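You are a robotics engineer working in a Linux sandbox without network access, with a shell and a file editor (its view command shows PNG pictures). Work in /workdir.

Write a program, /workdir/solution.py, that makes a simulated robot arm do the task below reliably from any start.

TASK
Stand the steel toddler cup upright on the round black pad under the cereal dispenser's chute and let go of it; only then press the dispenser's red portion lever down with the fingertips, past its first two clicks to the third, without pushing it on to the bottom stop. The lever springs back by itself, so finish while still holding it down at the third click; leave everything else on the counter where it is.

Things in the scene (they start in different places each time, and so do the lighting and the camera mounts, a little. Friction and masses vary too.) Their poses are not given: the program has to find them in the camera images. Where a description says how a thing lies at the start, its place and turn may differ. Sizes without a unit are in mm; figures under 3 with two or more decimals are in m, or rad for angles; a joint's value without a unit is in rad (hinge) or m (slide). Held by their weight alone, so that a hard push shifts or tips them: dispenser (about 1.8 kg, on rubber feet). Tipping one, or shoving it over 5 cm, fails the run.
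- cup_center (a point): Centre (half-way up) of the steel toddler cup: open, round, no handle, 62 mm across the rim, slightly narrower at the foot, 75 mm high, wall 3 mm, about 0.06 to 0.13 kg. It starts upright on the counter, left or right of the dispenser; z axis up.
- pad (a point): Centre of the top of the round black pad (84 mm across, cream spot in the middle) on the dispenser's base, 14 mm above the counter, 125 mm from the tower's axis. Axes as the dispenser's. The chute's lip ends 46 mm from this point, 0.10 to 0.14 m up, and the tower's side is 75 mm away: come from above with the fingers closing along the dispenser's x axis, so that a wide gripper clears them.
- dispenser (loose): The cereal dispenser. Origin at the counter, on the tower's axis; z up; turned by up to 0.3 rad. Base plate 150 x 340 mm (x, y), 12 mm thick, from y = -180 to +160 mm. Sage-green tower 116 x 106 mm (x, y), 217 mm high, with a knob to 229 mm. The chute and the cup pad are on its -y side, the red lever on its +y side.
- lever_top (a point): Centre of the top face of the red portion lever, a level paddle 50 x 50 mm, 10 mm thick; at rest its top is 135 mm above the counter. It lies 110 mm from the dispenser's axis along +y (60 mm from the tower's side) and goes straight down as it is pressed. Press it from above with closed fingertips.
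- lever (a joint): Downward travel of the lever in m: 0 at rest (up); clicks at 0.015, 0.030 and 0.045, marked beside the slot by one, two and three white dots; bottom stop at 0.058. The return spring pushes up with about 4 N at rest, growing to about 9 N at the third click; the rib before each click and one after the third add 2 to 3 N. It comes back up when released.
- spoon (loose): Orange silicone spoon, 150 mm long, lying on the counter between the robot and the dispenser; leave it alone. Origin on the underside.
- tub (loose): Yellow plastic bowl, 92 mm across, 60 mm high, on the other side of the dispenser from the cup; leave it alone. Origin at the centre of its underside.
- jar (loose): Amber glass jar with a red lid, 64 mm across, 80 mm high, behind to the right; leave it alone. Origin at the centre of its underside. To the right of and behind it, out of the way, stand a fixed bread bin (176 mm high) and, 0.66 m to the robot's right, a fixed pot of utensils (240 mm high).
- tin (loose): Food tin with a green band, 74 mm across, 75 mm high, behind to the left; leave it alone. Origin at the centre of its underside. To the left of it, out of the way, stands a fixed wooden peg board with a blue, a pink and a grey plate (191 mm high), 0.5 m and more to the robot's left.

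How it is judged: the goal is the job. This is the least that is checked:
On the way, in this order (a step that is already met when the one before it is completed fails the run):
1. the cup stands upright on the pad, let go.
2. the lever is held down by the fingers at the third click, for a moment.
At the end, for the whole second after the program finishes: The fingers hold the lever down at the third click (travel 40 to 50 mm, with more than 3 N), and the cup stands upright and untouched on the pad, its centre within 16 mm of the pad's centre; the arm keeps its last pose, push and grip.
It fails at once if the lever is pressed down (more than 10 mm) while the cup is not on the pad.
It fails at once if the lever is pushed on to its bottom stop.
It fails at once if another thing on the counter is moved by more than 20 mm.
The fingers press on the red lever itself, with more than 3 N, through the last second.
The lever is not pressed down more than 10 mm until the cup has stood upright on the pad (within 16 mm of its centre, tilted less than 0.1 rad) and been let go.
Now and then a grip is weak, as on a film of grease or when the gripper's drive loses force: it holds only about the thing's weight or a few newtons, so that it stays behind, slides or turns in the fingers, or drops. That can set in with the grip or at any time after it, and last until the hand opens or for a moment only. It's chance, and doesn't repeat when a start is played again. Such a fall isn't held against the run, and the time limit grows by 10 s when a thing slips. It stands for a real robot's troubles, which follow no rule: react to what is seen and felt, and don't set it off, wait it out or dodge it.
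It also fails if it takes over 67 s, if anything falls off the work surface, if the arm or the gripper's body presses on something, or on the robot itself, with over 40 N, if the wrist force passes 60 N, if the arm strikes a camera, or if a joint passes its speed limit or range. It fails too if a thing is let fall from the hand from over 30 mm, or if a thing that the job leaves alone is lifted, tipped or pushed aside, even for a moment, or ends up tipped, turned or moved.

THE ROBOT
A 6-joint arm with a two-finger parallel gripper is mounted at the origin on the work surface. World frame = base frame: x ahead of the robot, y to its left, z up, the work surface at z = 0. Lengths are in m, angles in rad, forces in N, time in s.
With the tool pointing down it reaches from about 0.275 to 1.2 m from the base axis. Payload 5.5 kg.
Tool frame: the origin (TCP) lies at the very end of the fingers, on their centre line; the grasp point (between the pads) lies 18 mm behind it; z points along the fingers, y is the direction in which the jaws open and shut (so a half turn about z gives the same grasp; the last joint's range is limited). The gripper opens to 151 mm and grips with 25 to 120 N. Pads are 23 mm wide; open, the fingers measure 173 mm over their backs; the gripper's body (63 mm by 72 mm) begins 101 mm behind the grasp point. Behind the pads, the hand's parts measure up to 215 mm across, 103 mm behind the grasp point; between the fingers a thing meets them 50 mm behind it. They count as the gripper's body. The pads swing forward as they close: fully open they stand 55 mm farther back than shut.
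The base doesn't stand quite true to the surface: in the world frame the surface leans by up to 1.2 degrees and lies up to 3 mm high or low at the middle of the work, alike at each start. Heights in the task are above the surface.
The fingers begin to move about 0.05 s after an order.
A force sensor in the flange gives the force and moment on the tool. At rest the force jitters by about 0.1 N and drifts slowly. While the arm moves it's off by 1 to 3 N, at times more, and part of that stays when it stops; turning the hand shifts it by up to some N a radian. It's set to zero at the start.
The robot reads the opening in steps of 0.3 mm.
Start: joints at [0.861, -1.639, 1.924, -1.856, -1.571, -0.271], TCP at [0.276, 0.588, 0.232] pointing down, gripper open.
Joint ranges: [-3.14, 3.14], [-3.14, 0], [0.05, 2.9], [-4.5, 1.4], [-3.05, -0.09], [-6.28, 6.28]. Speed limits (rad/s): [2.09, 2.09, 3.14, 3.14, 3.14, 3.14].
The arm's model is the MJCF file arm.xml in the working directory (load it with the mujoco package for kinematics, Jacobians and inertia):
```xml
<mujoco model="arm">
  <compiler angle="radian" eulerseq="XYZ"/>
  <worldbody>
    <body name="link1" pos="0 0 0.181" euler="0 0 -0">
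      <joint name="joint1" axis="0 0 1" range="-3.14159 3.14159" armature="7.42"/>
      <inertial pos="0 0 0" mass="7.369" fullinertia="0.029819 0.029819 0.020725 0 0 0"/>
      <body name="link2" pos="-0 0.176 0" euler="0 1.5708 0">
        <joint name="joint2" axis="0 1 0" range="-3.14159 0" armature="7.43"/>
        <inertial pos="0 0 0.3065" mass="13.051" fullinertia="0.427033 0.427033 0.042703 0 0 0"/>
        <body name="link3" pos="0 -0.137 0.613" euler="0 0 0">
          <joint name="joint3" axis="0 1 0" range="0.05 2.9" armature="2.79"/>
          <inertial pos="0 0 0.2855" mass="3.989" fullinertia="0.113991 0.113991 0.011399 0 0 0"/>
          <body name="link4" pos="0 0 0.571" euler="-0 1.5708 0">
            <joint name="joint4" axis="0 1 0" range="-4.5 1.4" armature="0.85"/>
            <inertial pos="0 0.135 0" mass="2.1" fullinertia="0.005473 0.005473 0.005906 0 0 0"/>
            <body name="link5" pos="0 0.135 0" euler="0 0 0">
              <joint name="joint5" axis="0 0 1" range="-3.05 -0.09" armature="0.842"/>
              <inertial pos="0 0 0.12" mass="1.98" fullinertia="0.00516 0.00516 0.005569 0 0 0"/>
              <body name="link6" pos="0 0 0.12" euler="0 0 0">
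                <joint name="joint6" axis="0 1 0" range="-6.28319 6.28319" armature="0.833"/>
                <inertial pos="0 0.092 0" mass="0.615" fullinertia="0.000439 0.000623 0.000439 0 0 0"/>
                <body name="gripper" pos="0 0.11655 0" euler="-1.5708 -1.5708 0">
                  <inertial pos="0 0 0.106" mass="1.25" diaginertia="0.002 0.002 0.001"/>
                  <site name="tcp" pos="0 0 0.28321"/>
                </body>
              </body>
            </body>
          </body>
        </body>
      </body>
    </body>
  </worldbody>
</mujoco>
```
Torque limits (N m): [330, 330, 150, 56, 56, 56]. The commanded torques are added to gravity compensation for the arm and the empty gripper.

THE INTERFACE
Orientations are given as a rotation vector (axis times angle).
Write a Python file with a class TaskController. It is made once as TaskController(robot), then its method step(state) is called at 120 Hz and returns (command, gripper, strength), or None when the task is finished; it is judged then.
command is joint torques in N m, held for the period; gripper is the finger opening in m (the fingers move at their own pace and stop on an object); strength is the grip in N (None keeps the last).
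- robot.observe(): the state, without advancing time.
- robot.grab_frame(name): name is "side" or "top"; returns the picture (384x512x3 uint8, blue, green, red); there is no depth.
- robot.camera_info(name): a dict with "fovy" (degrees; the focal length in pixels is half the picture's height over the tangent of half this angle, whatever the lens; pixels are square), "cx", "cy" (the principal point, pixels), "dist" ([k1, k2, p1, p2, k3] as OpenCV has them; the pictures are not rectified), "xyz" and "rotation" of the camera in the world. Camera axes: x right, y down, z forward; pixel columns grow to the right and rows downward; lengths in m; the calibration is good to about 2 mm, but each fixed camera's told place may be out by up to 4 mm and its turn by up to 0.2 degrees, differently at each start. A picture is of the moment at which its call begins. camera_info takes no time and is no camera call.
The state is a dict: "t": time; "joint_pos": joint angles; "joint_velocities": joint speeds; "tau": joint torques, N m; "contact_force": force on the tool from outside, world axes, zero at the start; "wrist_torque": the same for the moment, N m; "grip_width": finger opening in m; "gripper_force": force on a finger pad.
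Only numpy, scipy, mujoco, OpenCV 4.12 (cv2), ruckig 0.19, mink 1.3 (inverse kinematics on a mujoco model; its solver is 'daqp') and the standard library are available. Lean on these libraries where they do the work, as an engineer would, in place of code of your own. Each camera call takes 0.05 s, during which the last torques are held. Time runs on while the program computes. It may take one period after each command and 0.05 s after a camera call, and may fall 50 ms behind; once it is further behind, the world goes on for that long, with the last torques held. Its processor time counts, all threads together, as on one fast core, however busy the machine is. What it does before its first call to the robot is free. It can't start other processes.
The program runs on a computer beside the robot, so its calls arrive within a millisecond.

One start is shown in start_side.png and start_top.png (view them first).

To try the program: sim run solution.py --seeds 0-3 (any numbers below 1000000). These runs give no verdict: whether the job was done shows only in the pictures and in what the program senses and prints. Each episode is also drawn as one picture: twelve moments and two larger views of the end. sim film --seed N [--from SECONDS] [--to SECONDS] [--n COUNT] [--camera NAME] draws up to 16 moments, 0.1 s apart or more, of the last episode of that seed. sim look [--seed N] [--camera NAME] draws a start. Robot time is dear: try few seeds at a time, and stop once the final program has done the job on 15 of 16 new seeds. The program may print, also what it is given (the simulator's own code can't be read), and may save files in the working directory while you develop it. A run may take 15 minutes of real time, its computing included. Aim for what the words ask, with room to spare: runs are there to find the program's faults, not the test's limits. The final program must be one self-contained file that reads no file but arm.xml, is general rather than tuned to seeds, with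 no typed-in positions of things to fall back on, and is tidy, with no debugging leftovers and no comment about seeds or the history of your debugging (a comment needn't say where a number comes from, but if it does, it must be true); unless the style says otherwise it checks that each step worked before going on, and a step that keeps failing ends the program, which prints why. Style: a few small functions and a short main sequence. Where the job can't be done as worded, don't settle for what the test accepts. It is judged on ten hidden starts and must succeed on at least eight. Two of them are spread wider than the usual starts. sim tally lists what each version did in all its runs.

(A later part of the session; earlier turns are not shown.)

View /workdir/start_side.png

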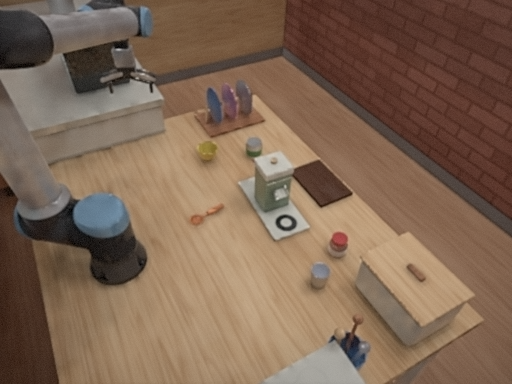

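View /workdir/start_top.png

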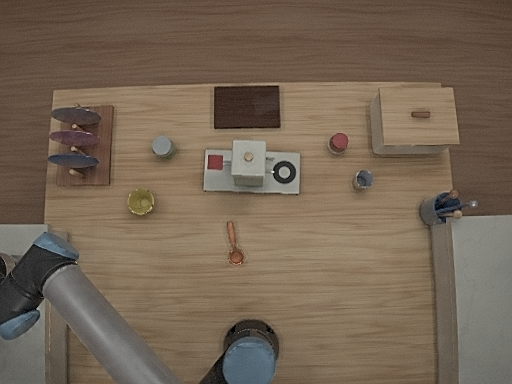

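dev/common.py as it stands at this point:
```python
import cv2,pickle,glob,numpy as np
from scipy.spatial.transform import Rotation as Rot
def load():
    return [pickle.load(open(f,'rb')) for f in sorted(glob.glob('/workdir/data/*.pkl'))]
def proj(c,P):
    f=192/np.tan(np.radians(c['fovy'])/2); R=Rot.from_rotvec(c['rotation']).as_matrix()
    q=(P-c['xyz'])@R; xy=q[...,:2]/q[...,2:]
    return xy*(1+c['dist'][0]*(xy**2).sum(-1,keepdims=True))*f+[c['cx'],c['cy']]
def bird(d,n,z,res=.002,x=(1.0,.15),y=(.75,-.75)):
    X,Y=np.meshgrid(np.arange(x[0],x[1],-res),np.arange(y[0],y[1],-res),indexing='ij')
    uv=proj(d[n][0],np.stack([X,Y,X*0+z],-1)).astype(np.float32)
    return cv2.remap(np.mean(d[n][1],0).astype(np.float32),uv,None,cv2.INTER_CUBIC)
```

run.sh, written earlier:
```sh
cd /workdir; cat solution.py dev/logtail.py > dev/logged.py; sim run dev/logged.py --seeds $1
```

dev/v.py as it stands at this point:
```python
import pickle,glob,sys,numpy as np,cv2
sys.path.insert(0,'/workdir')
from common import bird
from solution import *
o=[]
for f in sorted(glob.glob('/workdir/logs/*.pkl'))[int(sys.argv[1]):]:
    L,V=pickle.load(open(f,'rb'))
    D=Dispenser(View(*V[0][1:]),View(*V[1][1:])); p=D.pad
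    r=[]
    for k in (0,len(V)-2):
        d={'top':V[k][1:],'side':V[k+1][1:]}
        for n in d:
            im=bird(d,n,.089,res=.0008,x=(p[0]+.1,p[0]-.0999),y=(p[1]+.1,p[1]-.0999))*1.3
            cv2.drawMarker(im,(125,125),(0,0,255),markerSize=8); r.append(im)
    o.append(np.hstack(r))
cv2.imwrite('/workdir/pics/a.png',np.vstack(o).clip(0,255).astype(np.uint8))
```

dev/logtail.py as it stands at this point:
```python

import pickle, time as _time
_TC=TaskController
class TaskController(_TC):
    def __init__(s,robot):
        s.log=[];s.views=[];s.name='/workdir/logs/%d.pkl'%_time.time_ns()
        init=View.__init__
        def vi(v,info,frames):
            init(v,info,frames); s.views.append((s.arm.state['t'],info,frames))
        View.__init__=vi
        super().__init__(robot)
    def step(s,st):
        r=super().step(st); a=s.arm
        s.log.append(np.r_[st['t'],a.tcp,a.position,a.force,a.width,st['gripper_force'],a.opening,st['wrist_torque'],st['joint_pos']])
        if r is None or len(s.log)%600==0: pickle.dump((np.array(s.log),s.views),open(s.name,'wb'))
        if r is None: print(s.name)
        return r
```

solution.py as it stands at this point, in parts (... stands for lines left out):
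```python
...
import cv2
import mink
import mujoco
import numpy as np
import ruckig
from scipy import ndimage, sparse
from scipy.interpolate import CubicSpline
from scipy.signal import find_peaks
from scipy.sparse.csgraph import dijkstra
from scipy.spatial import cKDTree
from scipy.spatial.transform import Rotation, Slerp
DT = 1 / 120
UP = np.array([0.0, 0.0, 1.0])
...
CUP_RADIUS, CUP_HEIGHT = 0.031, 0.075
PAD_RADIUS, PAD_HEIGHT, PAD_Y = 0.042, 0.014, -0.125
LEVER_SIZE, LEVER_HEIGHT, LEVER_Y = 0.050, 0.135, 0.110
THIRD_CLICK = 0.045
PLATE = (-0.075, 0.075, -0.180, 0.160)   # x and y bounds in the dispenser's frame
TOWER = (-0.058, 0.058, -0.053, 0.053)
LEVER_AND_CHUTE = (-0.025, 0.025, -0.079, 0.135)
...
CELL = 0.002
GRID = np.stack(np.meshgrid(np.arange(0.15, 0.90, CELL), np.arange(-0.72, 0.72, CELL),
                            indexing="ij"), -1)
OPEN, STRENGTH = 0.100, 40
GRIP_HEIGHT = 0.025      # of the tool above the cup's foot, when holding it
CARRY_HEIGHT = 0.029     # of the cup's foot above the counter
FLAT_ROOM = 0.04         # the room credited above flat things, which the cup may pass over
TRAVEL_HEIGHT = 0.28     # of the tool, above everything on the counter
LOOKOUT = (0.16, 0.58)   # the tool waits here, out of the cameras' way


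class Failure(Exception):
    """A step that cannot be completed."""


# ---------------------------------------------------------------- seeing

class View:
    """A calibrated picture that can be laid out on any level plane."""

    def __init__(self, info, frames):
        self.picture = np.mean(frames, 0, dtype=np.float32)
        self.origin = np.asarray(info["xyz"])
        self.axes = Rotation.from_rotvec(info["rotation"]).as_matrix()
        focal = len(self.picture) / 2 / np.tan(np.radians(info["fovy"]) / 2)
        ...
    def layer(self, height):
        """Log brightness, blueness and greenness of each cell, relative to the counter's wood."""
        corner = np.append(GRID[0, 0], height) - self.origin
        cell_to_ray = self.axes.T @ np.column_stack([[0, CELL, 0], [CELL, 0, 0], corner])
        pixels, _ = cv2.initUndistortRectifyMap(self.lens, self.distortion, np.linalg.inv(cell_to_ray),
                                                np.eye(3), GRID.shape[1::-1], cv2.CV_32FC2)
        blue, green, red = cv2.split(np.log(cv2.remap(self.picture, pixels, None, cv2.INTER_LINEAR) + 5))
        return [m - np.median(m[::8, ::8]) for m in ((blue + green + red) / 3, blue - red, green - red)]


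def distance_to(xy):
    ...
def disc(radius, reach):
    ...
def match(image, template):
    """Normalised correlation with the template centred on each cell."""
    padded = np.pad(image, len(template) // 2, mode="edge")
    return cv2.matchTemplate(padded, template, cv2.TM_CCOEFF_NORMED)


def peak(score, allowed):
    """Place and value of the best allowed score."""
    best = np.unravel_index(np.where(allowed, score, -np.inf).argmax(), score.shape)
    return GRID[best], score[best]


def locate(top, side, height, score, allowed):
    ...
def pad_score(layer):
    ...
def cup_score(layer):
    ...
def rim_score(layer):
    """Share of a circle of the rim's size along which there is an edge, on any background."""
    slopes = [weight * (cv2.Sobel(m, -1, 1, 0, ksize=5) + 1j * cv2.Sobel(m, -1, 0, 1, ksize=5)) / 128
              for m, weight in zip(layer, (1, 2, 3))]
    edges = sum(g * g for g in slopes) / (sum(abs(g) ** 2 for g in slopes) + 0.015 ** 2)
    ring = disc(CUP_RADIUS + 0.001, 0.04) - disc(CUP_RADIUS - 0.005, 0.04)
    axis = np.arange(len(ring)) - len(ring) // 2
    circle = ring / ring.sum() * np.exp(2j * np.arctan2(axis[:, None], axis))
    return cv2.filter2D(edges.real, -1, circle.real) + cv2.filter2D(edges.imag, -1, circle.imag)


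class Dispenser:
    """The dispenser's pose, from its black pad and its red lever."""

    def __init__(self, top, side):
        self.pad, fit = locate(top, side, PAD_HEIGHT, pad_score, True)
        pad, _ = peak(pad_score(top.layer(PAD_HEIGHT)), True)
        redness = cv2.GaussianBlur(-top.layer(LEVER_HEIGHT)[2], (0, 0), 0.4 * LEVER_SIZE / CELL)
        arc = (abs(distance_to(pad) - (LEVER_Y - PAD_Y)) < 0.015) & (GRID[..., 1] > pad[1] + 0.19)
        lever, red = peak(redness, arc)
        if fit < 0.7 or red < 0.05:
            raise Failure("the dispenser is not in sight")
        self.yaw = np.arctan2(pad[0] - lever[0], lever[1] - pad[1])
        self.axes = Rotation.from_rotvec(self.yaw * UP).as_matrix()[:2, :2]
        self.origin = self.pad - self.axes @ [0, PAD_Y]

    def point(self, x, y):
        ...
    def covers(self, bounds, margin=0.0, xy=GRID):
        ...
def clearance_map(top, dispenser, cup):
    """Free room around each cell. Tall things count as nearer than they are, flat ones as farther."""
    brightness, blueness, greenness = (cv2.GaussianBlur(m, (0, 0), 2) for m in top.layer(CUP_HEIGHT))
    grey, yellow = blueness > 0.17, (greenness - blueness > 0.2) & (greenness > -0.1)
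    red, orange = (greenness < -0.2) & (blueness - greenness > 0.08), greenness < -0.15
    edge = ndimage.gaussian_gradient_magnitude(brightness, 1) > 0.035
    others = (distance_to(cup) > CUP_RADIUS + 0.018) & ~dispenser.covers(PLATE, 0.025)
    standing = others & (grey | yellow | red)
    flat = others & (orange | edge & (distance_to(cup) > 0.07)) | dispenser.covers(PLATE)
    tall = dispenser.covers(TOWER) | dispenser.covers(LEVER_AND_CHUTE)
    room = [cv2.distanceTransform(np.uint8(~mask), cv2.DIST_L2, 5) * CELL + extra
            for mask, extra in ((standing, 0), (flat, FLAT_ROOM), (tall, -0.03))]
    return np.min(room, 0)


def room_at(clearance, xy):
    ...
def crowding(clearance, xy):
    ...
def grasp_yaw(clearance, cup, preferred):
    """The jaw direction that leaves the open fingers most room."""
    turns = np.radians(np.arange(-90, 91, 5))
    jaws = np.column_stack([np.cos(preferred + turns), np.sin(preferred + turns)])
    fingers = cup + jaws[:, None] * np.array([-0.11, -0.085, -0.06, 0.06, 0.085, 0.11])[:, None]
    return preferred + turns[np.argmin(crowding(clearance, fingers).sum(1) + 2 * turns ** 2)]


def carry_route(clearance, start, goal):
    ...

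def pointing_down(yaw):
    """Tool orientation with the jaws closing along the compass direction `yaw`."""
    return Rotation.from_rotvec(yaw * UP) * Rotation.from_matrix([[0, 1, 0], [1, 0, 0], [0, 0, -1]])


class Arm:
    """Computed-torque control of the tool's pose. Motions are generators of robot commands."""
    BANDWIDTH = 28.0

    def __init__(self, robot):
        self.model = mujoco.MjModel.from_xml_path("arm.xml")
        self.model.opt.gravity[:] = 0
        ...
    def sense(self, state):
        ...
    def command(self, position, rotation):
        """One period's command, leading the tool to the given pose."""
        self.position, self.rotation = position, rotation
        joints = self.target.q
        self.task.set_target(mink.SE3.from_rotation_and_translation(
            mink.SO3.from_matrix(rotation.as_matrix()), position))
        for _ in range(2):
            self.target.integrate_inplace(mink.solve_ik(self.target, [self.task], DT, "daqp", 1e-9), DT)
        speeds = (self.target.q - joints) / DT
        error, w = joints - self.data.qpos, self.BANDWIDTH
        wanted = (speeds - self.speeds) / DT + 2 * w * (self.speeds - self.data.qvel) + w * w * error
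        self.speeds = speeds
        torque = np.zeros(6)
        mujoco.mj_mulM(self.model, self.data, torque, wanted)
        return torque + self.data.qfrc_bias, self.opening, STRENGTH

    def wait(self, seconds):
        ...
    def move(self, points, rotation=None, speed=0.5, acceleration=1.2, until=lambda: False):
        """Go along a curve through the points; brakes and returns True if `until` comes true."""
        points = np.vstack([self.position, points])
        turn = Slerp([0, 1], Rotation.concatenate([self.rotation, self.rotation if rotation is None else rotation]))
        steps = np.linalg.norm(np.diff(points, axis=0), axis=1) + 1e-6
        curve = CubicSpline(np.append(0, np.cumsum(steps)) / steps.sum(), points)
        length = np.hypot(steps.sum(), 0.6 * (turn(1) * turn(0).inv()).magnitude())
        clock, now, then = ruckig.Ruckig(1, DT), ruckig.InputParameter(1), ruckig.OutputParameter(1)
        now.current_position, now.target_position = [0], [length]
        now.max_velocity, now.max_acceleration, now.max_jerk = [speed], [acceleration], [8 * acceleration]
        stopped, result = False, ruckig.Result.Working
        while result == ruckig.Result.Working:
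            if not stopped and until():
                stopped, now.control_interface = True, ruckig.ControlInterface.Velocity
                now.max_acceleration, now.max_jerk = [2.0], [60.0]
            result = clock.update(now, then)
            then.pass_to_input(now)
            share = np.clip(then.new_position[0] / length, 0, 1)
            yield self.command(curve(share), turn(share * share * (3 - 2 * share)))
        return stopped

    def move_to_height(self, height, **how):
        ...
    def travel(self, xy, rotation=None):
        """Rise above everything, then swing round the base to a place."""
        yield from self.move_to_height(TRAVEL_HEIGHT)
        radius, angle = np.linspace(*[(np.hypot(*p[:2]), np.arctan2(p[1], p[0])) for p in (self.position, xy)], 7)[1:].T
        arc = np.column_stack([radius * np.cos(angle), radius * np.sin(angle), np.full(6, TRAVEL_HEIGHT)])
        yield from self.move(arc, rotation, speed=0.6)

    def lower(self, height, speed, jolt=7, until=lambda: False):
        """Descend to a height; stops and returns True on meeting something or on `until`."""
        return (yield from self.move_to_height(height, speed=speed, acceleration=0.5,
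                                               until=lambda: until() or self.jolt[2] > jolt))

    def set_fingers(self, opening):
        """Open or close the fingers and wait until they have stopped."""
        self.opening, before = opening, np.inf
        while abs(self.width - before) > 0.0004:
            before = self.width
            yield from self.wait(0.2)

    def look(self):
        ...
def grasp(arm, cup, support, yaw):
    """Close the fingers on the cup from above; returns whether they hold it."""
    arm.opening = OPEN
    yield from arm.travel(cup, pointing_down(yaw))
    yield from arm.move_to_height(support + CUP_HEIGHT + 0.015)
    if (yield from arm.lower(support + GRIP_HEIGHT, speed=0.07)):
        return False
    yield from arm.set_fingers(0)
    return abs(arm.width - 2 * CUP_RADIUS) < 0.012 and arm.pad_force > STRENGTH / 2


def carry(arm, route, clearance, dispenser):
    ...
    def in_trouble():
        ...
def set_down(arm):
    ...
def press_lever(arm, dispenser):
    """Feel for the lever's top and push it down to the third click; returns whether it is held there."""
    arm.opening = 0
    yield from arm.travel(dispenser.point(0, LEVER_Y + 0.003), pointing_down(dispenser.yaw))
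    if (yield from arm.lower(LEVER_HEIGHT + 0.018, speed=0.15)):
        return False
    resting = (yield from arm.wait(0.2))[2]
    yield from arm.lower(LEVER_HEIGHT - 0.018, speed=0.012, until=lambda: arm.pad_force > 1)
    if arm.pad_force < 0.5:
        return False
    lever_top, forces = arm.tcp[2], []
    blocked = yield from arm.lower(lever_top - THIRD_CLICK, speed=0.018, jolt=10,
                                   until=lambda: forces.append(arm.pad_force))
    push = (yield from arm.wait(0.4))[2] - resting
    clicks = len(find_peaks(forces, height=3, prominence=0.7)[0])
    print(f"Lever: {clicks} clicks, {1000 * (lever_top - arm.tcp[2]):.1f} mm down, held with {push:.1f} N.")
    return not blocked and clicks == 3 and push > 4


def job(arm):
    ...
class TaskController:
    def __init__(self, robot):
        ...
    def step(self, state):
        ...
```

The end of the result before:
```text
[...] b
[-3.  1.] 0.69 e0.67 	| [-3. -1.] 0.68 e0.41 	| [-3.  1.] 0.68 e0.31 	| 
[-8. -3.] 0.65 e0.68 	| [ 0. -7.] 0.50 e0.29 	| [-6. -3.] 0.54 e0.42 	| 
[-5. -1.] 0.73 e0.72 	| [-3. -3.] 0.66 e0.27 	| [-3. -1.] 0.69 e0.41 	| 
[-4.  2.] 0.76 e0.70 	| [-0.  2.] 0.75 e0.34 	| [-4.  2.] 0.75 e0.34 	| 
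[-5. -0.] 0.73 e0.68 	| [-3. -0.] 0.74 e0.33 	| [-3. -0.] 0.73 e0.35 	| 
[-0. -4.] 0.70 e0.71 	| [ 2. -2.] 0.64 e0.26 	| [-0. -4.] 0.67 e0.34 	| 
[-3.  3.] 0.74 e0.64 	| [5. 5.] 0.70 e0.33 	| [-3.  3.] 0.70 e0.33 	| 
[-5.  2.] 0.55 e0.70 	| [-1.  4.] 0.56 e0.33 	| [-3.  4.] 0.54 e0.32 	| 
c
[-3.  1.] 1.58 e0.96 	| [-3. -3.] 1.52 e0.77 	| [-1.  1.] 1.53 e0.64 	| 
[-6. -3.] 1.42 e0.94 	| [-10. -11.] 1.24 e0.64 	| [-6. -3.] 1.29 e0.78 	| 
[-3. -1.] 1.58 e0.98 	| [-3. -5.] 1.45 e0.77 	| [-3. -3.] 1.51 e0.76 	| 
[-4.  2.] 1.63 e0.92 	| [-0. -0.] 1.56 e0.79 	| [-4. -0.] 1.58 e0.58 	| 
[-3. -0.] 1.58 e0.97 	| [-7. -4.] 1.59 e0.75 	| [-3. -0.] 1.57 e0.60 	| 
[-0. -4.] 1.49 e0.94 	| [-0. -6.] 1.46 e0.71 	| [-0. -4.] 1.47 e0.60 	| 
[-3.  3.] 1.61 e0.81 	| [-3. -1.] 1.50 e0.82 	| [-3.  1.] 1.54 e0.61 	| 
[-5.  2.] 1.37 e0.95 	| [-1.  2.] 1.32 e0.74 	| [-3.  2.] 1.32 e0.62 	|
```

```bash
cd /workdir; cat > solution.py <<'E'
"""Stand the steel cup on the dispenser's pad, then hold the lever down at its third click."""
import cv2
import mink
import mujoco
import numpy as np
import ruckig
from scipy import ndimage, sparse
from scipy.interpolate import CubicSpline
from scipy.signal import find_peaks
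from scipy.sparse.csgraph import dijkstra
from scipy.spatial import cKDTree
from scipy.spatial.transform import Rotation, Slerp

DT = 1 / 120
ATTEMPTS = 4

# The things, in m. Bounds are (x from, x to, y from, y to) in the dispenser's frame.
CUP_RADIUS, CUP_HEIGHT, TIN_RADIUS = 0.031, 0.075, 0.037
PAD_RADIUS, PAD_HEIGHT, PAD_Y = 0.042, 0.014, -0.125
LEVER_HEIGHT, LEVER_Y, THIRD_CLICK = 0.135, 0.110, 0.045
PLATE = (-0.075, 0.075, -0.180, 0.160)
TOWER = (-0.058, 0.058, -0.053, 0.053)
LEVER_AND_CHUTE = (-0.025, 0.025, -0.079, 0.135)

# The way of working.
OPEN, STRENGTH = 0.100, 40
GRIP_HEIGHT = 0.025      # of the tool above the foot of the held cup
CARRY_HEIGHT = 0.029     # of the cup's foot above the counter
TRAVEL_HEIGHT = 0.28     # of the empty hand, above everything on the counter
LOOKOUT = (0.16, 0.58)   # where the hand waits, out of the cameras' way
FLAT_ROOM = 0.04         # room credited at flat things, which the cup may pass over
PLACED_WITHIN = 0.011    # of the pad's centre

# The counter as a map of square cells, holding each cell's x and y.
CELL = 0.002
GRID = np.stack(np.meshgrid(np.arange(0.15, 0.90, CELL), np.arange(-0.72, 0.72, CELL), indexing="ij"), -1)


class Failure(Exception):
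    """A step that cannot be completed."""


# ---------------------------------------------------------------- seeing

class View:
    """A calibrated picture that can be laid out on any level plane."""

    def __init__(self, info, frames):
        self.picture = np.mean(frames, 0, dtype=np.float32)
        self.origin = np.asarray(info["xyz"])
        self.axes = Rotation.from_rotvec(info["rotation"]).as_matrix()
        focal = len(self.picture) / 2 / np.tan(np.radians(info["fovy"]) / 2)
        self.lens = np.array([[focal, 0, info["cx"]], [0, focal, info["cy"]], [0, 0, 1]])
        self.distortion = np.asarray(info["dist"])

    def layer(self, height):
        """Log brightness, blueness and greenness of each cell, relative to the counter's wood."""
        corner = np.append(GRID[0, 0], height) - self.origin
        cell_to_ray = self.axes.T @ np.column_stack([[0, CELL, 0], [CELL, 0, 0], corner])
        pixels, _ = cv2.initUndistortRectifyMap(self.lens, self.distortion, np.linalg.inv(cell_to_ray),
                                                np.eye(3), GRID.shape[1::-1], cv2.CV_32FC2)
        blue, green, red = cv2.split(np.log(cv2.remap(self.picture, pixels, None, cv2.INTER_LINEAR) + 5))
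        return [m - np.median(m[::8, ::8]) for m in ((blue + green + red) / 3, blue - red, green - red)]


def distance_to(xy):
    return np.hypot(GRID[..., 0] - xy[0], GRID[..., 1] - xy[1])


def disc(radius, reach):
    """A soft-edged disc in a square template that extends `reach` from its centre."""
    axis = np.arange(-round(reach / CELL), round(reach / CELL) + 1) * CELL
    return np.clip(0.5 + (radius - np.hypot(*np.meshgrid(axis, axis))) / 0.006, 0, 1).astype(np.float32)


def match(image, template):
    """Normalised correlation with the template centred on each cell."""
    return cv2.matchTemplate(np.pad(image, len(template) // 2, mode="edge"), template, cv2.TM_CCOEFF_NORMED)


def peak(score, allowed=True):
    """Place and value of the best allowed score."""
    best = np.unravel_index(np.where(allowed, score, -np.inf).argmax(), score.shape)
    return GRID[best], score[best]


def pad_score(layer):
    """The pad is a dark ring on a light plate."""
    return match(layer[0], disc(0.020, 0.05) - disc(PAD_RADIUS, 0.05))


def mouth_score(layer):
    """Against wood the cup's mouth is a grey disc, smaller and darker than the tin's lid."""
    brightness, blueness, _ = layer
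    fit = match(np.minimum(blueness, 0.4), disc(0.030, 0.042))
    small = fit > ndimage.maximum_filter(match(blueness, disc(TIN_RADIUS, 0.051)), 15)
    grey = cv2.blur(blueness, (19, 19)) > 0.1
    return fit * grey * small - 0.2 * np.clip(cv2.blur(brightness, (19, 19)) + 0.2, 0, 1)


def rim_score(layer):
    """Against the dispenser the cup's mouth is a bluish disc with an edge all round."""
    brightness, blueness, greenness = layer
    slopes = [(cv2.Sobel(m, -1, 1, 0) + 1j * cv2.Sobel(m, -1, 0, 1)) / 8
              for m in (brightness, 6 * (blueness - greenness), 3 * greenness)]
    edges = sum(g * g for g in slopes) / (sum(abs(g) ** 2 for g in slopes) + 0.04 ** 2)
    ring = disc(CUP_RADIUS, 0.04) - disc(CUP_RADIUS - 0.003, 0.04)
    axis = np.arange(len(ring)) - len(ring) // 2
    circle = ring / ring.sum() * np.exp(2j * np.arctan2(axis[:, None], axis))   # doubled angles ignore an edge's sign
    roundness = cv2.filter2D(edges.real, -1, circle.real) + cv2.filter2D(edges.imag, -1, circle.imag)
    return (roundness + match(blueness - greenness, disc(0.030, 0.042))) / 2


def triangulate(views, places, height):
    """The point seen at `places` on the views' layers at `height`; its z is its rise above that layer."""
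    rows, seen = [[0, 0, 0.5]], [0]   # the rise is expected to be small
    for view, place in zip(views, places):
        parallax = (place - view.origin[:2]) / (view.origin[2] - height)
        rows += [[1, 0, parallax[0]], [0, 1, parallax[1]]]
        seen += list(place)
    return np.linalg.lstsq(np.array(rows), np.array(seen), rcond=None)[0]


def sight(views, height, score, allowed=True):
    """Best place by `score` in the top view, then in the side view if that sees it too; and the fit."""
    top, side = views
    place, fit = peak(score(top.layer(height)), allowed)
    side_place, side_fit = peak(score(side.layer(height)), distance_to(place) < 0.02)
    return [place, side_place] if side_fit > 0.85 else [place], fit


class Dispenser:
    """The dispenser's pose, from its black pad and its red lever."""

    def __init__(self, views):
        self.pad_places, fit = sight(views, PAD_HEIGHT, pad_score)
        pad = self.pad_places[0]
        arc = (abs(distance_to(pad) - (LEVER_Y - PAD_Y)) < 0.015) & (GRID[..., 1] > pad[1] + 0.19)
        lever, redness = peak(cv2.GaussianBlur(-views[0].layer(LEVER_HEIGHT)[2], (0, 0), 0.02 / CELL), arc)
        if fit < 0.7 or redness < 0.04:
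            raise Failure("the dispenser is not in sight")
        self.pad = triangulate(views, self.pad_places, PAD_HEIGHT)[:2]
        self.yaw = np.arctan2(pad[0] - lever[0], lever[1] - pad[1])
        self.axes = Rotation.from_euler("z", self.yaw).as_matrix()[:2, :2]
        self.origin = self.pad - self.axes @ [0, PAD_Y]

    def along(self, y):
        return self.origin + self.axes @ [0, y]

    def covers(self, bounds, margin=0.0, xy=GRID):
        x, y = np.moveaxis((xy - self.origin) @ self.axes, -1, 0)
        x0, x1, y0, y1 = np.add(bounds, [-margin, margin, -margin, margin])
        return (x0 < x) & (x < x1) & (y0 < y) & (y < y1)


def find_cup(views, dispenser, released_at=None):
    """Centre of the upright cup's foot: anywhere on the counter, or on or by the dispenser where it was let go."""
    places, fit = sight(views, CUP_HEIGHT, mouth_score, ~dispenser.covers(PLATE))
    found = [(fit - 0.72, triangulate(views, places, CUP_HEIGHT))]
    if released_at is not None and dispenser.covers(PLATE, 0.06, released_at):
        support = PAD_HEIGHT if dispenser.covers(PLATE, 0.01, released_at) else 0.0
        shifts = [np.rint((dispenser.pad - place) / CELL).astype(int) for place in dispenser.pad_places]
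        scores = [np.roll(rim_score(view.layer(support + CUP_HEIGHT)), shift, (0, 1))   # lined up on the pad
                  for view, shift in zip(views, shifts)]
        place, fit = peak(np.mean(scores, 0), distance_to(released_at) < 0.05)
        found.append((fit - 0.5, np.append(place, support)))
    margin, cup = max(found, key=lambda candidate: candidate[0])
    if margin < 0:
        raise Failure("no upright cup is in sight")
    return cup


# ---------------------------------------------------------------- planning

def clearance_map(top, dispenser, cup):
    """Free room around each cell. Tall things count as nearer than they are, flat ones as farther."""
    brightness, blueness, greenness = (cv2.GaussianBlur(m, (0, 0), 2) for m in top.layer(CUP_HEIGHT))
    grey, yellow = blueness > 0.17, (greenness - blueness > 0.2) & (greenness > -0.1)
    red, orange = (greenness < -0.2) & (blueness - greenness > 0.08), greenness < -0.15
    edges = (ndimage.gaussian_gradient_magnitude(brightness, 1) > 0.035) & (distance_to(cup) > 0.07)
    others = (distance_to(cup) > CUP_RADIUS + 0.018) & ~dispenser.covers(PLATE, 0.025)
    standing = others & (grey | yellow | red)
    flat = others & (orange | edges) | dispenser.covers(PLATE)
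    tall = dispenser.covers(TOWER) | dispenser.covers(LEVER_AND_CHUTE)
    return np.min([cv2.distanceTransform(np.uint8(~mask), cv2.DIST_L2, 5) * CELL + extra
                   for mask, extra in ((standing, 0), (flat, FLAT_ROOM), (tall, -0.03))], 0)


def room_at(clearance, xy):
    row, column = np.moveaxis(np.rint((xy - GRID[0, 0]) / CELL).astype(int), -1, 0)
    return clearance[row.clip(0, len(GRID) - 1), column.clip(0, GRID.shape[1] - 1)]


def crowding(clearance, xy):
    return np.exp((0.06 - room_at(clearance, xy)) / 0.015)


def grasp_yaw(clearance, cup, preferred):
    """The jaw direction that leaves the open fingers most room."""
    turns = np.radians(np.arange(-90, 91, 5))
    jaws = np.column_stack([np.cos(preferred + turns), np.sin(preferred + turns)])
    fingers = cup + jaws[:, None] * np.array([-0.11, -0.085, -0.06, 0.06, 0.085, 0.11])[:, None]
    return preferred + turns[np.argmin(crowding(clearance, fingers).sum(1) + 2 * turns ** 2)]


def carry_route(clearance, start, goal):
    """A smooth way across the counter that keeps clear of things and of the arm's base."""
    nodes = GRID[::5, ::5].reshape(-1, 2)
    cost = 1 + crowding(clearance, nodes) + np.exp((0.31 - np.linalg.norm(nodes, axis=1)) / 0.005)
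    tree = cKDTree(nodes)
    a, b = tree.query_pairs(0.023, output_type="ndarray").T
    weights = np.linalg.norm(nodes[a] - nodes[b], axis=1) * (cost[a] + cost[b])
    graph = sparse.csr_matrix((weights, (a, b)), shape=(len(nodes),) * 2)
    node, last = tree.query([start, goal])[1]
    _, onward = dijkstra(graph, directed=False, indices=last, return_predecessors=True)
    route = [start]
    while node != last and (node := onward[node]) != last:
        route.append(nodes[node])
    route = np.array(route + [goal])
    for _ in range(8):
        route[1:-1] = (route[:-2] + 2 * route[1:-1] + route[2:]) / 4
    return route


# ---------------------------------------------------------------- moving

def pointing_down(yaw):
    """Tool orientation with the jaws closing along the level direction `yaw`."""
    return Rotation.from_euler("z", yaw) * Rotation.from_matrix([[0, 1, 0], [1, 0, 0], [0, 0, -1]])


class Arm:
    """Computed-torque control of the tool's pose. Motions are generators of robot commands."""
    BANDWIDTH = 28.0

    def __init__(self, robot):
        self.robot = robot
        self.model = mujoco.MjModel.from_xml_path("arm.xml")
        self.model.opt.gravity[:] = 0   # the robot compensates for it
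        self.data = mujoco.MjData(self.model)
        self.usual_force, self.pad_forces, self.speeds = np.zeros(3), [], np.zeros(6)
        self.sense(robot.observe())
        self.target = mink.Configuration(self.model, self.data.qpos)
        self.task = mink.FrameTask("tcp", "site", position_cost=1.0, orientation_cost=0.3)
        self.position, self.opening = self.tcp, self.width
        self.rotation = Rotation.from_matrix(self.data.site("tcp").xmat.reshape(3, 3))

    def sense(self, state):
        self.data.qpos[:], self.data.qvel[:] = state["joint_pos"], state["joint_velocities"]
        mujoco.mj_forward(self.model, self.data)
        self.tcp = self.data.site("tcp").xpos.copy()
        self.force = np.asarray(state["contact_force"])
        self.jolt = self.force - self.usual_force   # free of the sensor's slow drift
        self.usual_force += self.jolt * DT / 0.5
        self.width, self.pad_force = state["grip_width"], state["gripper_force"]
        self.pad_forces.append(self.pad_force)

    def command(self, position, rotation):
        """One period's command, leading the tool to the given pose."""
        self.position, self.rotation = position, rotation
        joints = self.target.q
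        self.task.set_target(mink.SE3.from_rotation_and_translation(
            mink.SO3.from_matrix(rotation.as_matrix()), position))
        for _ in range(2):
            self.target.integrate_inplace(mink.solve_ik(self.target, [self.task], DT, "daqp", 1e-9), DT)
        speeds, w = (self.target.q - joints) / DT, self.BANDWIDTH
        wanted = (speeds - self.speeds) / DT + 2 * w * (self.speeds - self.data.qvel) + w * w * (joints - self.data.qpos)
        self.speeds, torque = speeds, np.zeros(6)
        mujoco.mj_mulM(self.model, self.data, torque, wanted)
        return torque + self.data.qfrc_bias, self.opening, STRENGTH

    def coast(self):
        """A command that keeps the resting arm still while the program looks or thinks."""
        return np.zeros(6), self.opening, STRENGTH

    def wait(self, seconds):
        """Stand still; returns the settled force on the tool."""
        forces = []
        for _ in range(round(seconds / DT)):
            yield self.command(self.position, self.rotation)
            forces.append(self.force)
        return np.mean(forces[len(forces) // 2:], 0)

    def move(self, points, rotation=None, speed=0.5, acceleration=1.2, until=lambda: False):
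        """Go along a curve through the points; brakes and returns True if `until` comes true."""
        points = np.vstack([self.position, points])
        turn = Slerp([0, 1], Rotation.concatenate([self.rotation, self.rotation if rotation is None else rotation]))
        steps = np.linalg.norm(np.diff(points, axis=0), axis=1) + 1e-6
        curve = CubicSpline(np.append(0, np.cumsum(steps)) / steps.sum(), points)
        length = np.hypot(steps.sum(), 0.6 * (turn(1) * turn(0).inv()).magnitude())
        clock, now, then = ruckig.Ruckig(1, DT), ruckig.InputParameter(1), ruckig.OutputParameter(1)
        now.current_position, now.target_position = [0], [length]
        now.max_velocity, now.max_acceleration, now.max_jerk = [speed], [acceleration], [8 * acceleration]
        stopped, result = False, ruckig.Result.Working
        while result == ruckig.Result.Working:
            if not stopped and until():
                stopped, now.control_interface = True, ruckig.ControlInterface.Velocity
                now.max_acceleration, now.max_jerk = [2.0], [60.0]
            result = clock.update(now, then)
            then.pass_to_input(now)
            share = np.clip(then.new_position[0] / length, 0, 1)
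            yield self.command(curve(share), turn(share * share * (3 - 2 * share)))
        return stopped

    def move_to_height(self, height, **how):
        return (yield from self.move(np.append(self.position[:2], height), **how))

    def lower(self, height, speed, jolt=7, until=lambda: False):
        """Descend to a height; stops and returns True on meeting something or on `until`."""
        return (yield from self.move_to_height(height, speed=speed, acceleration=0.5,
                                               until=lambda: self.jolt[2] > jolt or until()))

    def travel(self, xy, rotation=None):
        """Rise above everything, then swing round the base to a place."""
        yield from self.move_to_height(TRAVEL_HEIGHT)
        ends = [(np.hypot(p[0], p[1]), np.arctan2(p[1], p[0])) for p in (self.position, xy)]
        arc = [(r * np.cos(angle), r * np.sin(angle), TRAVEL_HEIGHT) for r, angle in np.linspace(*ends, 7)[1:]]
        yield from self.move(arc, rotation, speed=0.6)

    def set_fingers(self, opening):
        """Open or close the fingers and wait until they have stopped."""
        self.opening, before = opening, np.inf
        while abs(self.width - before) > 0.0004:
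            before = self.width
            yield from self.wait(0.2)

    def look(self):
        """Get out of the way; returns the top and side views."""
        yield from self.travel(LOOKOUT)
        yield from self.wait(0.2)
        yield self.coast()
        return [View(self.robot.camera_info(name), [self.robot.grab_frame(name) for _ in range(2)])
                for name in ("top", "side")]


# ---------------------------------------------------------------- the job

def grasp(arm, cup, yaw):
    """Close the fingers on the cup from above; returns whether they hold it."""
    arm.opening = OPEN
    yield from arm.travel(cup, pointing_down(yaw))
    if ((yield from arm.lower(cup[2] + CUP_HEIGHT + 0.015, speed=0.2))
            or (yield from arm.lower(cup[2] + GRIP_HEIGHT, speed=0.07))):
        return False
    yield from arm.set_fingers(0)
    return abs(arm.width - 2 * CUP_RADIUS) < 0.012 and arm.pad_force > STRENGTH / 2


def carry(arm, route, clearance, dispenser):
    """Take the cup low over the counter to the pad and lower it; in trouble, lower it on the way."""
    gripped = arm.width

    def in_trouble():
        slide = abs(arm.width - gripped)   # the cup is tapered, so sliding changes the opening
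        weak = slide > 0.001 or arm.pad_force < STRENGTH / 2
        free_below = room_at(clearance, arm.tcp[:2]) > FLAT_ROOM + CUP_RADIUS + 0.015
        return (weak and free_below) or slide > 0.002 or np.linalg.norm(arm.jolt) > 7

    yield from arm.move_to_height(GRIP_HEIGHT + CARRY_HEIGHT, speed=0.1, acceleration=0.5)
    yield from arm.wait(0.3)
    points = np.insert(np.vstack([route[1:], dispenser.pad]), 2, arm.position[2], axis=1)
    if (yield from arm.move(points, pointing_down(dispenser.yaw), 0.16, 0.5, in_trouble)):
        print("The cup slipped or met something on the way.")
        yield from arm.wait(0.2)
    if arm.width > gripped - 0.008:
        yield from arm.lower(GRIP_HEIGHT - 0.012, speed=0.015, jolt=5)


def place_cup(arm, views, dispenser):
    """Move the cup until the cameras show it standing free in the middle of the pad."""
    cup = find_cup(views, dispenser)
    for _ in range(ATTEMPTS):
        clearance = clearance_map(views[0], dispenser, cup)
        route = carry_route(clearance, cup[:2], dispenser.along(PAD_Y - 0.012))   # arrives wide of the chute
        if (yield from grasp(arm, cup, grasp_yaw(clearance, cup[:2], dispenser.yaw))):
            yield from carry(arm, route, clearance, dispenser)
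        else:
            print("The fingers got no firm hold of the cup.")
        released_at = arm.tcp[:2]
        yield from arm.set_fingers(OPEN)
        yield from arm.move_to_height(0.12, speed=0.15)
        views = yield from arm.look()
        cup = find_cup(views, dispenser, released_at)
        miss = np.linalg.norm(cup[:2] - dispenser.pad)
        print(f"The cup stands {1000 * miss:.0f} mm from the pad's centre.")
        if miss < PLACED_WITHIN:
            return
    raise Failure("the cup could not be stood on the pad")


def press_lever(arm, dispenser):
    """Feel for the lever's top and push it down to the third click; returns whether it is held there."""
    arm.opening = 0
    yield from arm.travel(dispenser.along(LEVER_Y + 0.003), pointing_down(dispenser.yaw))
    if (yield from arm.lower(LEVER_HEIGHT + 0.018, speed=0.15)):
        return False
    resting = yield from arm.wait(0.2)
    yield from arm.lower(LEVER_HEIGHT - 0.018, speed=0.012, until=lambda: arm.pad_force > 1)
    if arm.pad_force < 0.5:
        return False
    top, touched = arm.tcp[2], len(arm.pad_forces)
    blocked = yield from arm.lower(top - THIRD_CLICK, speed=0.018, jolt=10)
    push = (yield from arm.wait(0.4))[2] - resting[2]
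    clicks = len(find_peaks(arm.pad_forces[touched:], height=3, prominence=0.7)[0])
    print(f"The lever is {1000 * (top - arm.tcp[2]):.1f} mm down after {clicks} clicks, held with {push:.1f} N.")
    return not blocked and clicks == 3 and push > 4


def job(arm):
    views = yield from arm.look()
    dispenser = Dispenser(views)
    yield from place_cup(arm, views, dispenser)
    for _ in range(ATTEMPTS):
        if (yield from press_lever(arm, dispenser)):
            return
    raise Failure("the lever could not be held at its third click")


class TaskController:
    def __init__(self, robot):
        self.arm = Arm(robot)
        self.commands = job(self.arm)

    def step(self, state):
        self.arm.sense(state)
        try:
            return next(self.commands, None)
        except Failure as reason:
            print(f"Stopping: {reason}.")
            return None
E
sed -i "s/s.views.append((s.arm.state\['t'\],/s.views.append((len(s.log),/" dev/logtail.py
sed -i "s/Dispenser(View(\*V\[0\]\[1:\]),View(\*V\[1\]\[1:\]))/Dispenser([View(*V[0][1:]),View(*V[1][1:])])/" dev/v.py
cat > dev/c.py <<'E'
from common import *
import sys; sys.path.insert(0,'/workdir')
from solution import *
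np.set_printoptions(precision=3,suppress=True)
for f in sorted(glob.glob('logs/*.pkl')):
    L,V=pickle.load(open(f,'rb')); V=[View(*v[1:]) for v in V]
    if len(V)<4: continue
    D=Dispenser(V[:2]); print(find_cup(V[:2],D), find_cup(V[-2:],D,D.pad)-np.append(D.pad,0), 'empty pad->',find_cup(V[:2],D,D.pad))
E
python dev/c.py && sh dev/run.sh 20-27
```

```text
[0.466 0.337 0.   ] [-0.001  0.001  0.014] empty pad-> [0.466 0.337 0.   ]
[0.604 0.35  0.   ] [-0.006 -0.003  0.014] empty pad-> [0.604 0.35  0.   ]
[ 0.558  0.316 -0.   ] [-0.003 -0.003  0.014] empty pad-> [ 0.558  0.316 -0.   ]
[ 0.438 -0.468 -0.006] [-0.004 -0.     0.014] empty pad-> [ 0.438 -0.468 -0.006]
[0.454 0.394 0.   ] [-0.003 -0.     0.014] empty pad-> [0.454 0.394 0.   ]
[0.402 0.496 0.   ] [-0.    -0.004  0.014] empty pad-> [0.402 0.496 0.   ]
[ 0.485 -0.394 -0.001] [-0.003  0.001  0.014] empty pad-> [ 0.485 -0.394 -0.001]
[ 0.512  0.318 -0.   ] [-0.003  0.002  0.014] empty pad-> [ 0.512  0.318 -0.   ]
seed 20: ran (26.32 s, 0.16 s of it while the program computed)
  peaks (forces smoothed over 0.04 s; joint_speed as a share of its limit): {'wrist_N': 11.51, 'joint_speed': 0.48}
  printed:
    The cup stands 4 mm from the pad's centre.
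    The lever is 44.4 mm down after 3 clicks, held with 8.4 N.
    /workdir/logs/1799220227527443943.pkl
seed 21: ran (26.74 s, 0.13 s of it while the program computed)
  peaks (forces smoothed over 0.04 s; joint_speed as a share of its limit): {'wrist_N': 11.69, 'joint_speed': 0.49}
  printed:
    The cup stands 0 mm from the pad's centre.
    The lever is 44.4 mm down after 3 clicks, held with 8.2 N.
    /workdir/logs/1799220227528422683.pkl
seed 22: ran (25.79 s, 0.16 s of it while the program computed)
  peaks (forces smoothed over 0.04 s; joint_speed as a share of its limit): {'wrist_N': 12.08, 'joint_speed': 0.57}
  printed:
    The cup stands 7 mm from the pad's centre.
    The lever is 44.5 mm down after 3 clicks, held with 9.2 N.
    /workdir/logs/1799220227527443923.pkl
seed 23: ran (27.37 s, 0.16 s of it while the program computed)
  peaks (forces smoothed over 0.04 s; joint_speed as a share of its limit): {'wrist_N': 11.68, 'joint_speed': 0.51}
  printed:
    The cup stands 4 mm from the pad's centre.
    The lever is 44.4 mm down after 3 clicks, held with 9.0 N.
    /workdir/logs/1799220227533360047.pkl
seed 24: ran (28.52 s, 0.16 s of it while the program computed)
  peaks (forces smoothed over 0.04 s; joint_speed as a share of its limit): {'wrist_N': 11.92, 'joint_speed': 0.56}
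  printed:
    The cup stands 2 mm from the pad's centre.
    The lever is 44.4 mm down after 3 clicks, held with 9.0 N.
    /workdir/logs/1799220250831030331.pkl
seed 25: ran (29.51 s, 0.14 s of it while the program computed)
  peaks (forces smoothed over 0.04 s; joint_speed as a share of its limit): {'wrist_N': 11.72, 'joint_speed': 0.54}
  printed:
    The cup stands 7 mm from the pad's centre.
    The lever is 44.5 mm down after 3 clicks, held with 7.6 N.
    /workdir/logs/1799220251113078872.pkl
seed 26: ran (25.52 s, 0.15 s of it while the program computed)
  peaks (forces smoothed over 0.04 s; joint_speed as a share of its limit): {'wrist_N': 11.99, 'joint_speed': 0.58}
  printed:
    The cup stands 6 mm from the pad's centre.
    The lever is 44.5 mm down after 3 clicks, held with 8.6 N.
    /workdir/logs/1799220251182489232.pkl
seed 27: ran (28.88 s, 0.13 s of it while the program computed)
  peaks (forces smoothed over 0.04 s; joint_speed as a share of its limit): {'wrist_N': 11.62, 'joint_speed': 0.53}
  printed:
    The cup stands 2 mm from the pad's centre.
    The lever is 44.5 mm down after 3 clicks, held with 9.8 N.
    /workdir/logs/1799220253980888014.pkl
seed 20 drawn, picture: /workdir/pics/film_40_20.png
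seed 21 drawn, picture: /workdir/pics/film_40_21.png
seed 22 drawn, picture: /workdir/pics/film_40_22.png
seed 23 drawn, picture: /workdir/pics/film_40_23.png
seed 24 drawn, picture: /workdir/pics/film_40_24.png
seed 25 drawn, picture: /workdir/pics/film_40_25.png
seed 26 drawn, picture: /workdir/pics/film_40_26.png
seed 27 drawn, picture: /workdir/pics/film_40_27.png
8 run
```

```bash
cd /workdir; sim tally; cat > dev/grip.py <<'E'
import pickle,glob,sys,numpy as np
for f in sorted(glob.glob('/workdir/logs/*.pkl'))[int(sys.argv[1]):]:
    L,V=pickle.load(open(f,'rb'))
    held=(L[:,12]==0)&(L[:,10]>.04)&(L[:,3]<.07)
    idx=np.flatnonzero(held); segs=np.split(idx,np.flatnonzero(np.diff(idx)>1)+1)
    print(f[-12:],' | '.join('t %.1f-%.1f w %.1f-%.1f gf %.1f-%.1f'%(L[s[0],0],L[s[-1],0],L[s[50:],10].min()*1e3,L[s[50:],10].max()*1e3,L[s[50:],11].min(),L[s[50:],11].max()) for s in segs if len(s)>52))
E
python dev/grip.py 0; python dev/v.py -8
cat > dev/fault.py <<'E'

_TC2=TaskController
class TaskController(_TC2):
    """Dev only: loosens the fingers once during the first carry."""
    def __init__(s,robot):
        super().__init__(robot); s.t0=None; s.pad=None
        init=Dispenser.__init__
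        def di(d,v): init(d,v); s.pad=d.pad
        Dispenser.__init__=di
    def step(s,st):
        r=super().step(st); a=s.arm
        if r is None: return r
        if s.t0 is None and a.opening==0 and a.pad_force>30 and a.tcp[2]>LOW and np.linalg.norm(a.tcp[:2]-s.pad)<DIST:
            s.t0=st['t']; print('FAULT at',s.t0,a.tcp)
        if s.t0 is not None and st['t']<s.t0+DUR and a.opening==0: r=(r[0],WID,r[2])
        return r
E
cat > dev/frun.sh <<'E'
cd /workdir; (cat solution.py dev/logtail.py; echo "DIST,WID,DUR,LOW=$2"; cat dev/fault.py) > dev/faulty.py; sim run dev/faulty.py --seeds $1
E
sh dev/frun.sh 20 0.30,0.066,0.25,0.053;  sh dev/frun.sh 21 0.075,0.066,0.25,0.053; sh dev/frun.sh 23 0.035,0.066,0.25,0.053
```

View /workdir/pics/a.png

```text
version 1, dev/grab.py: 2 runs, on seeds 0-1; peak wrist force 0 N, highest fall 0 mm, largest shift of a thing to be left alone 0 mm
version 2, dev/grab.py: 16 runs, on seeds 2-17; peak wrist force 0 N, highest fall 0 mm, largest shift of a thing to be left alone 0 mm
version 3, dev/logged.py: 1 runs, on seeds 0; peak wrist force 22 N, highest fall 0 mm, largest shift of a thing to be left alone 0 mm
version 4, dev/logged.py: 6 runs, on seeds 1-6; peak wrist force 0 N, highest fall 0 mm, largest shift of a thing to be left alone 0 mm
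version 5, dev/logged.py: 1 runs, on seeds 1; peak wrist force 11 N, highest fall 0 mm, largest shift of a thing to be left alone 0 mm
version 6, dev/logged.py: 6 runs, on seeds 2-7; peak wrist force 12 N, highest fall 0 mm, largest shift of a thing to be left alone 0 mm
version 7, dev/logged.py: 8 runs, on seeds 20-27; peak wrist force 12 N, highest fall 0 mm, largest shift of a thing to be left alone 0 mm
The program as it stands hasn't run.
24593654.pkl t 5.2-13.2 w 57.3-57.3 gf 40.3-42.2
99810566.pkl t 5.6-14.1 w 58.2-58.2 gf 41.8-42.3
09996398.pkl t 5.9-13.9 w 58.5-58.5 gf 40.8-42.3
13525071.pkl t 6.8-11.5 w 59.7-59.7 gf 41.7-42.6
25618209.pkl t 5.2-13.9 w 57.6-57.6 gf 41.3-42.3
35644447.pkl t 5.1-13.9 w 56.1-56.1 gf 41.4-42.0
67128653.pkl t 6.6-10.9 w 59.7-59.7 gf 42.0-42.5
65064190.pkl t 5.3-12.9 w 58.5-58.5 gf 41.0-42.4
27443923.pkl t 7.0-12.4 w 58.8-58.8 gf 41.2-42.4
27443943.pkl t 7.4-12.8 w 59.1-59.1 gf 41.8-42.5
28422683.pkl t 7.1-12.7 w 57.0-57.0 gf 41.9-42.2
33360047.pkl t 5.8-13.3 w 58.8-58.8 gf 40.5-42.3
31030331.pkl t 6.4-15.1 w 58.2-58.2 gf 41.2-42.2
13078872.pkl t 5.7-14.9 w 56.1-56.1 gf 41.9-42.3
82489232.pkl t 7.2-12.0 w 59.4-59.4 gf 41.2-42.3
80888014.pkl t 5.7-14.6 w 57.3-57.3 gf 41.7-42.3
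seed 20: ran (39.2 s, 0.12 s of it while the program computed)
  peaks (forces smoothed over 0.04 s; joint_speed as a share of its limit): {'wrist_N': 11.45, 'joint_speed': 0.5}
  printed:
    FAULT at 9.9167 [ 0.45826077 -0.34646955  0.0539075 ]
    The cup slipped or met something on the way.
    The cup stands 274 mm from the pad's centre.
    The cup stands 4 mm from the pad's centre.
    The lever is 44.4 mm down after 3 clicks, held with 8.8 N.
    /workdir/logs/1799220299464956446.pkl
seed 20 drawn, picture: /workdir/pics/film_41_20.png
1 run
seed 21: ran (31.84 s, 0.12 s of it while the program computed)
  peaks (forces smoothed over 0.04 s; joint_speed as a share of its limit): {'wrist_N': 9.02, 'joint_speed': 0.48}
  printed:
    The fingers got no firm hold of the cup.
    The cup stands 162 mm from the pad's centre.
    FAULT at 21.65 [ 0.54990692 -0.25418117  0.05385647]
    The cup slipped or met something on the way.
    Stopping: no upright cup is in sight.
    /workdir/logs/1799220331221440100.pkl
seed 21 drawn, picture: /workdir/pics/film_42_21.png
1 run
seed 23: ran (38.76 s, 0.23 s of it while the program computed)
  peaks (forces smoothed over 0.04 s; joint_speed as a share of its limit): {'wrist_N': 11.71, 'joint_speed': 0.51}
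  printed:
    FAULT at 11.2083 [ 0.51592925 -0.21616615  0.05393597]
    The cup slipped or met something on the way.
    The cup stands 15 mm from the pad's centre.
    The cup stands 4 mm from the pad's centre.
    The lever is 44.5 mm down after 3 clicks, held with 8.5 N.
    /workdir/logs/1799220363499140787.pkl
seed 23 drawn, picture: /workdir/pics/film_43_23.png
1 run
```

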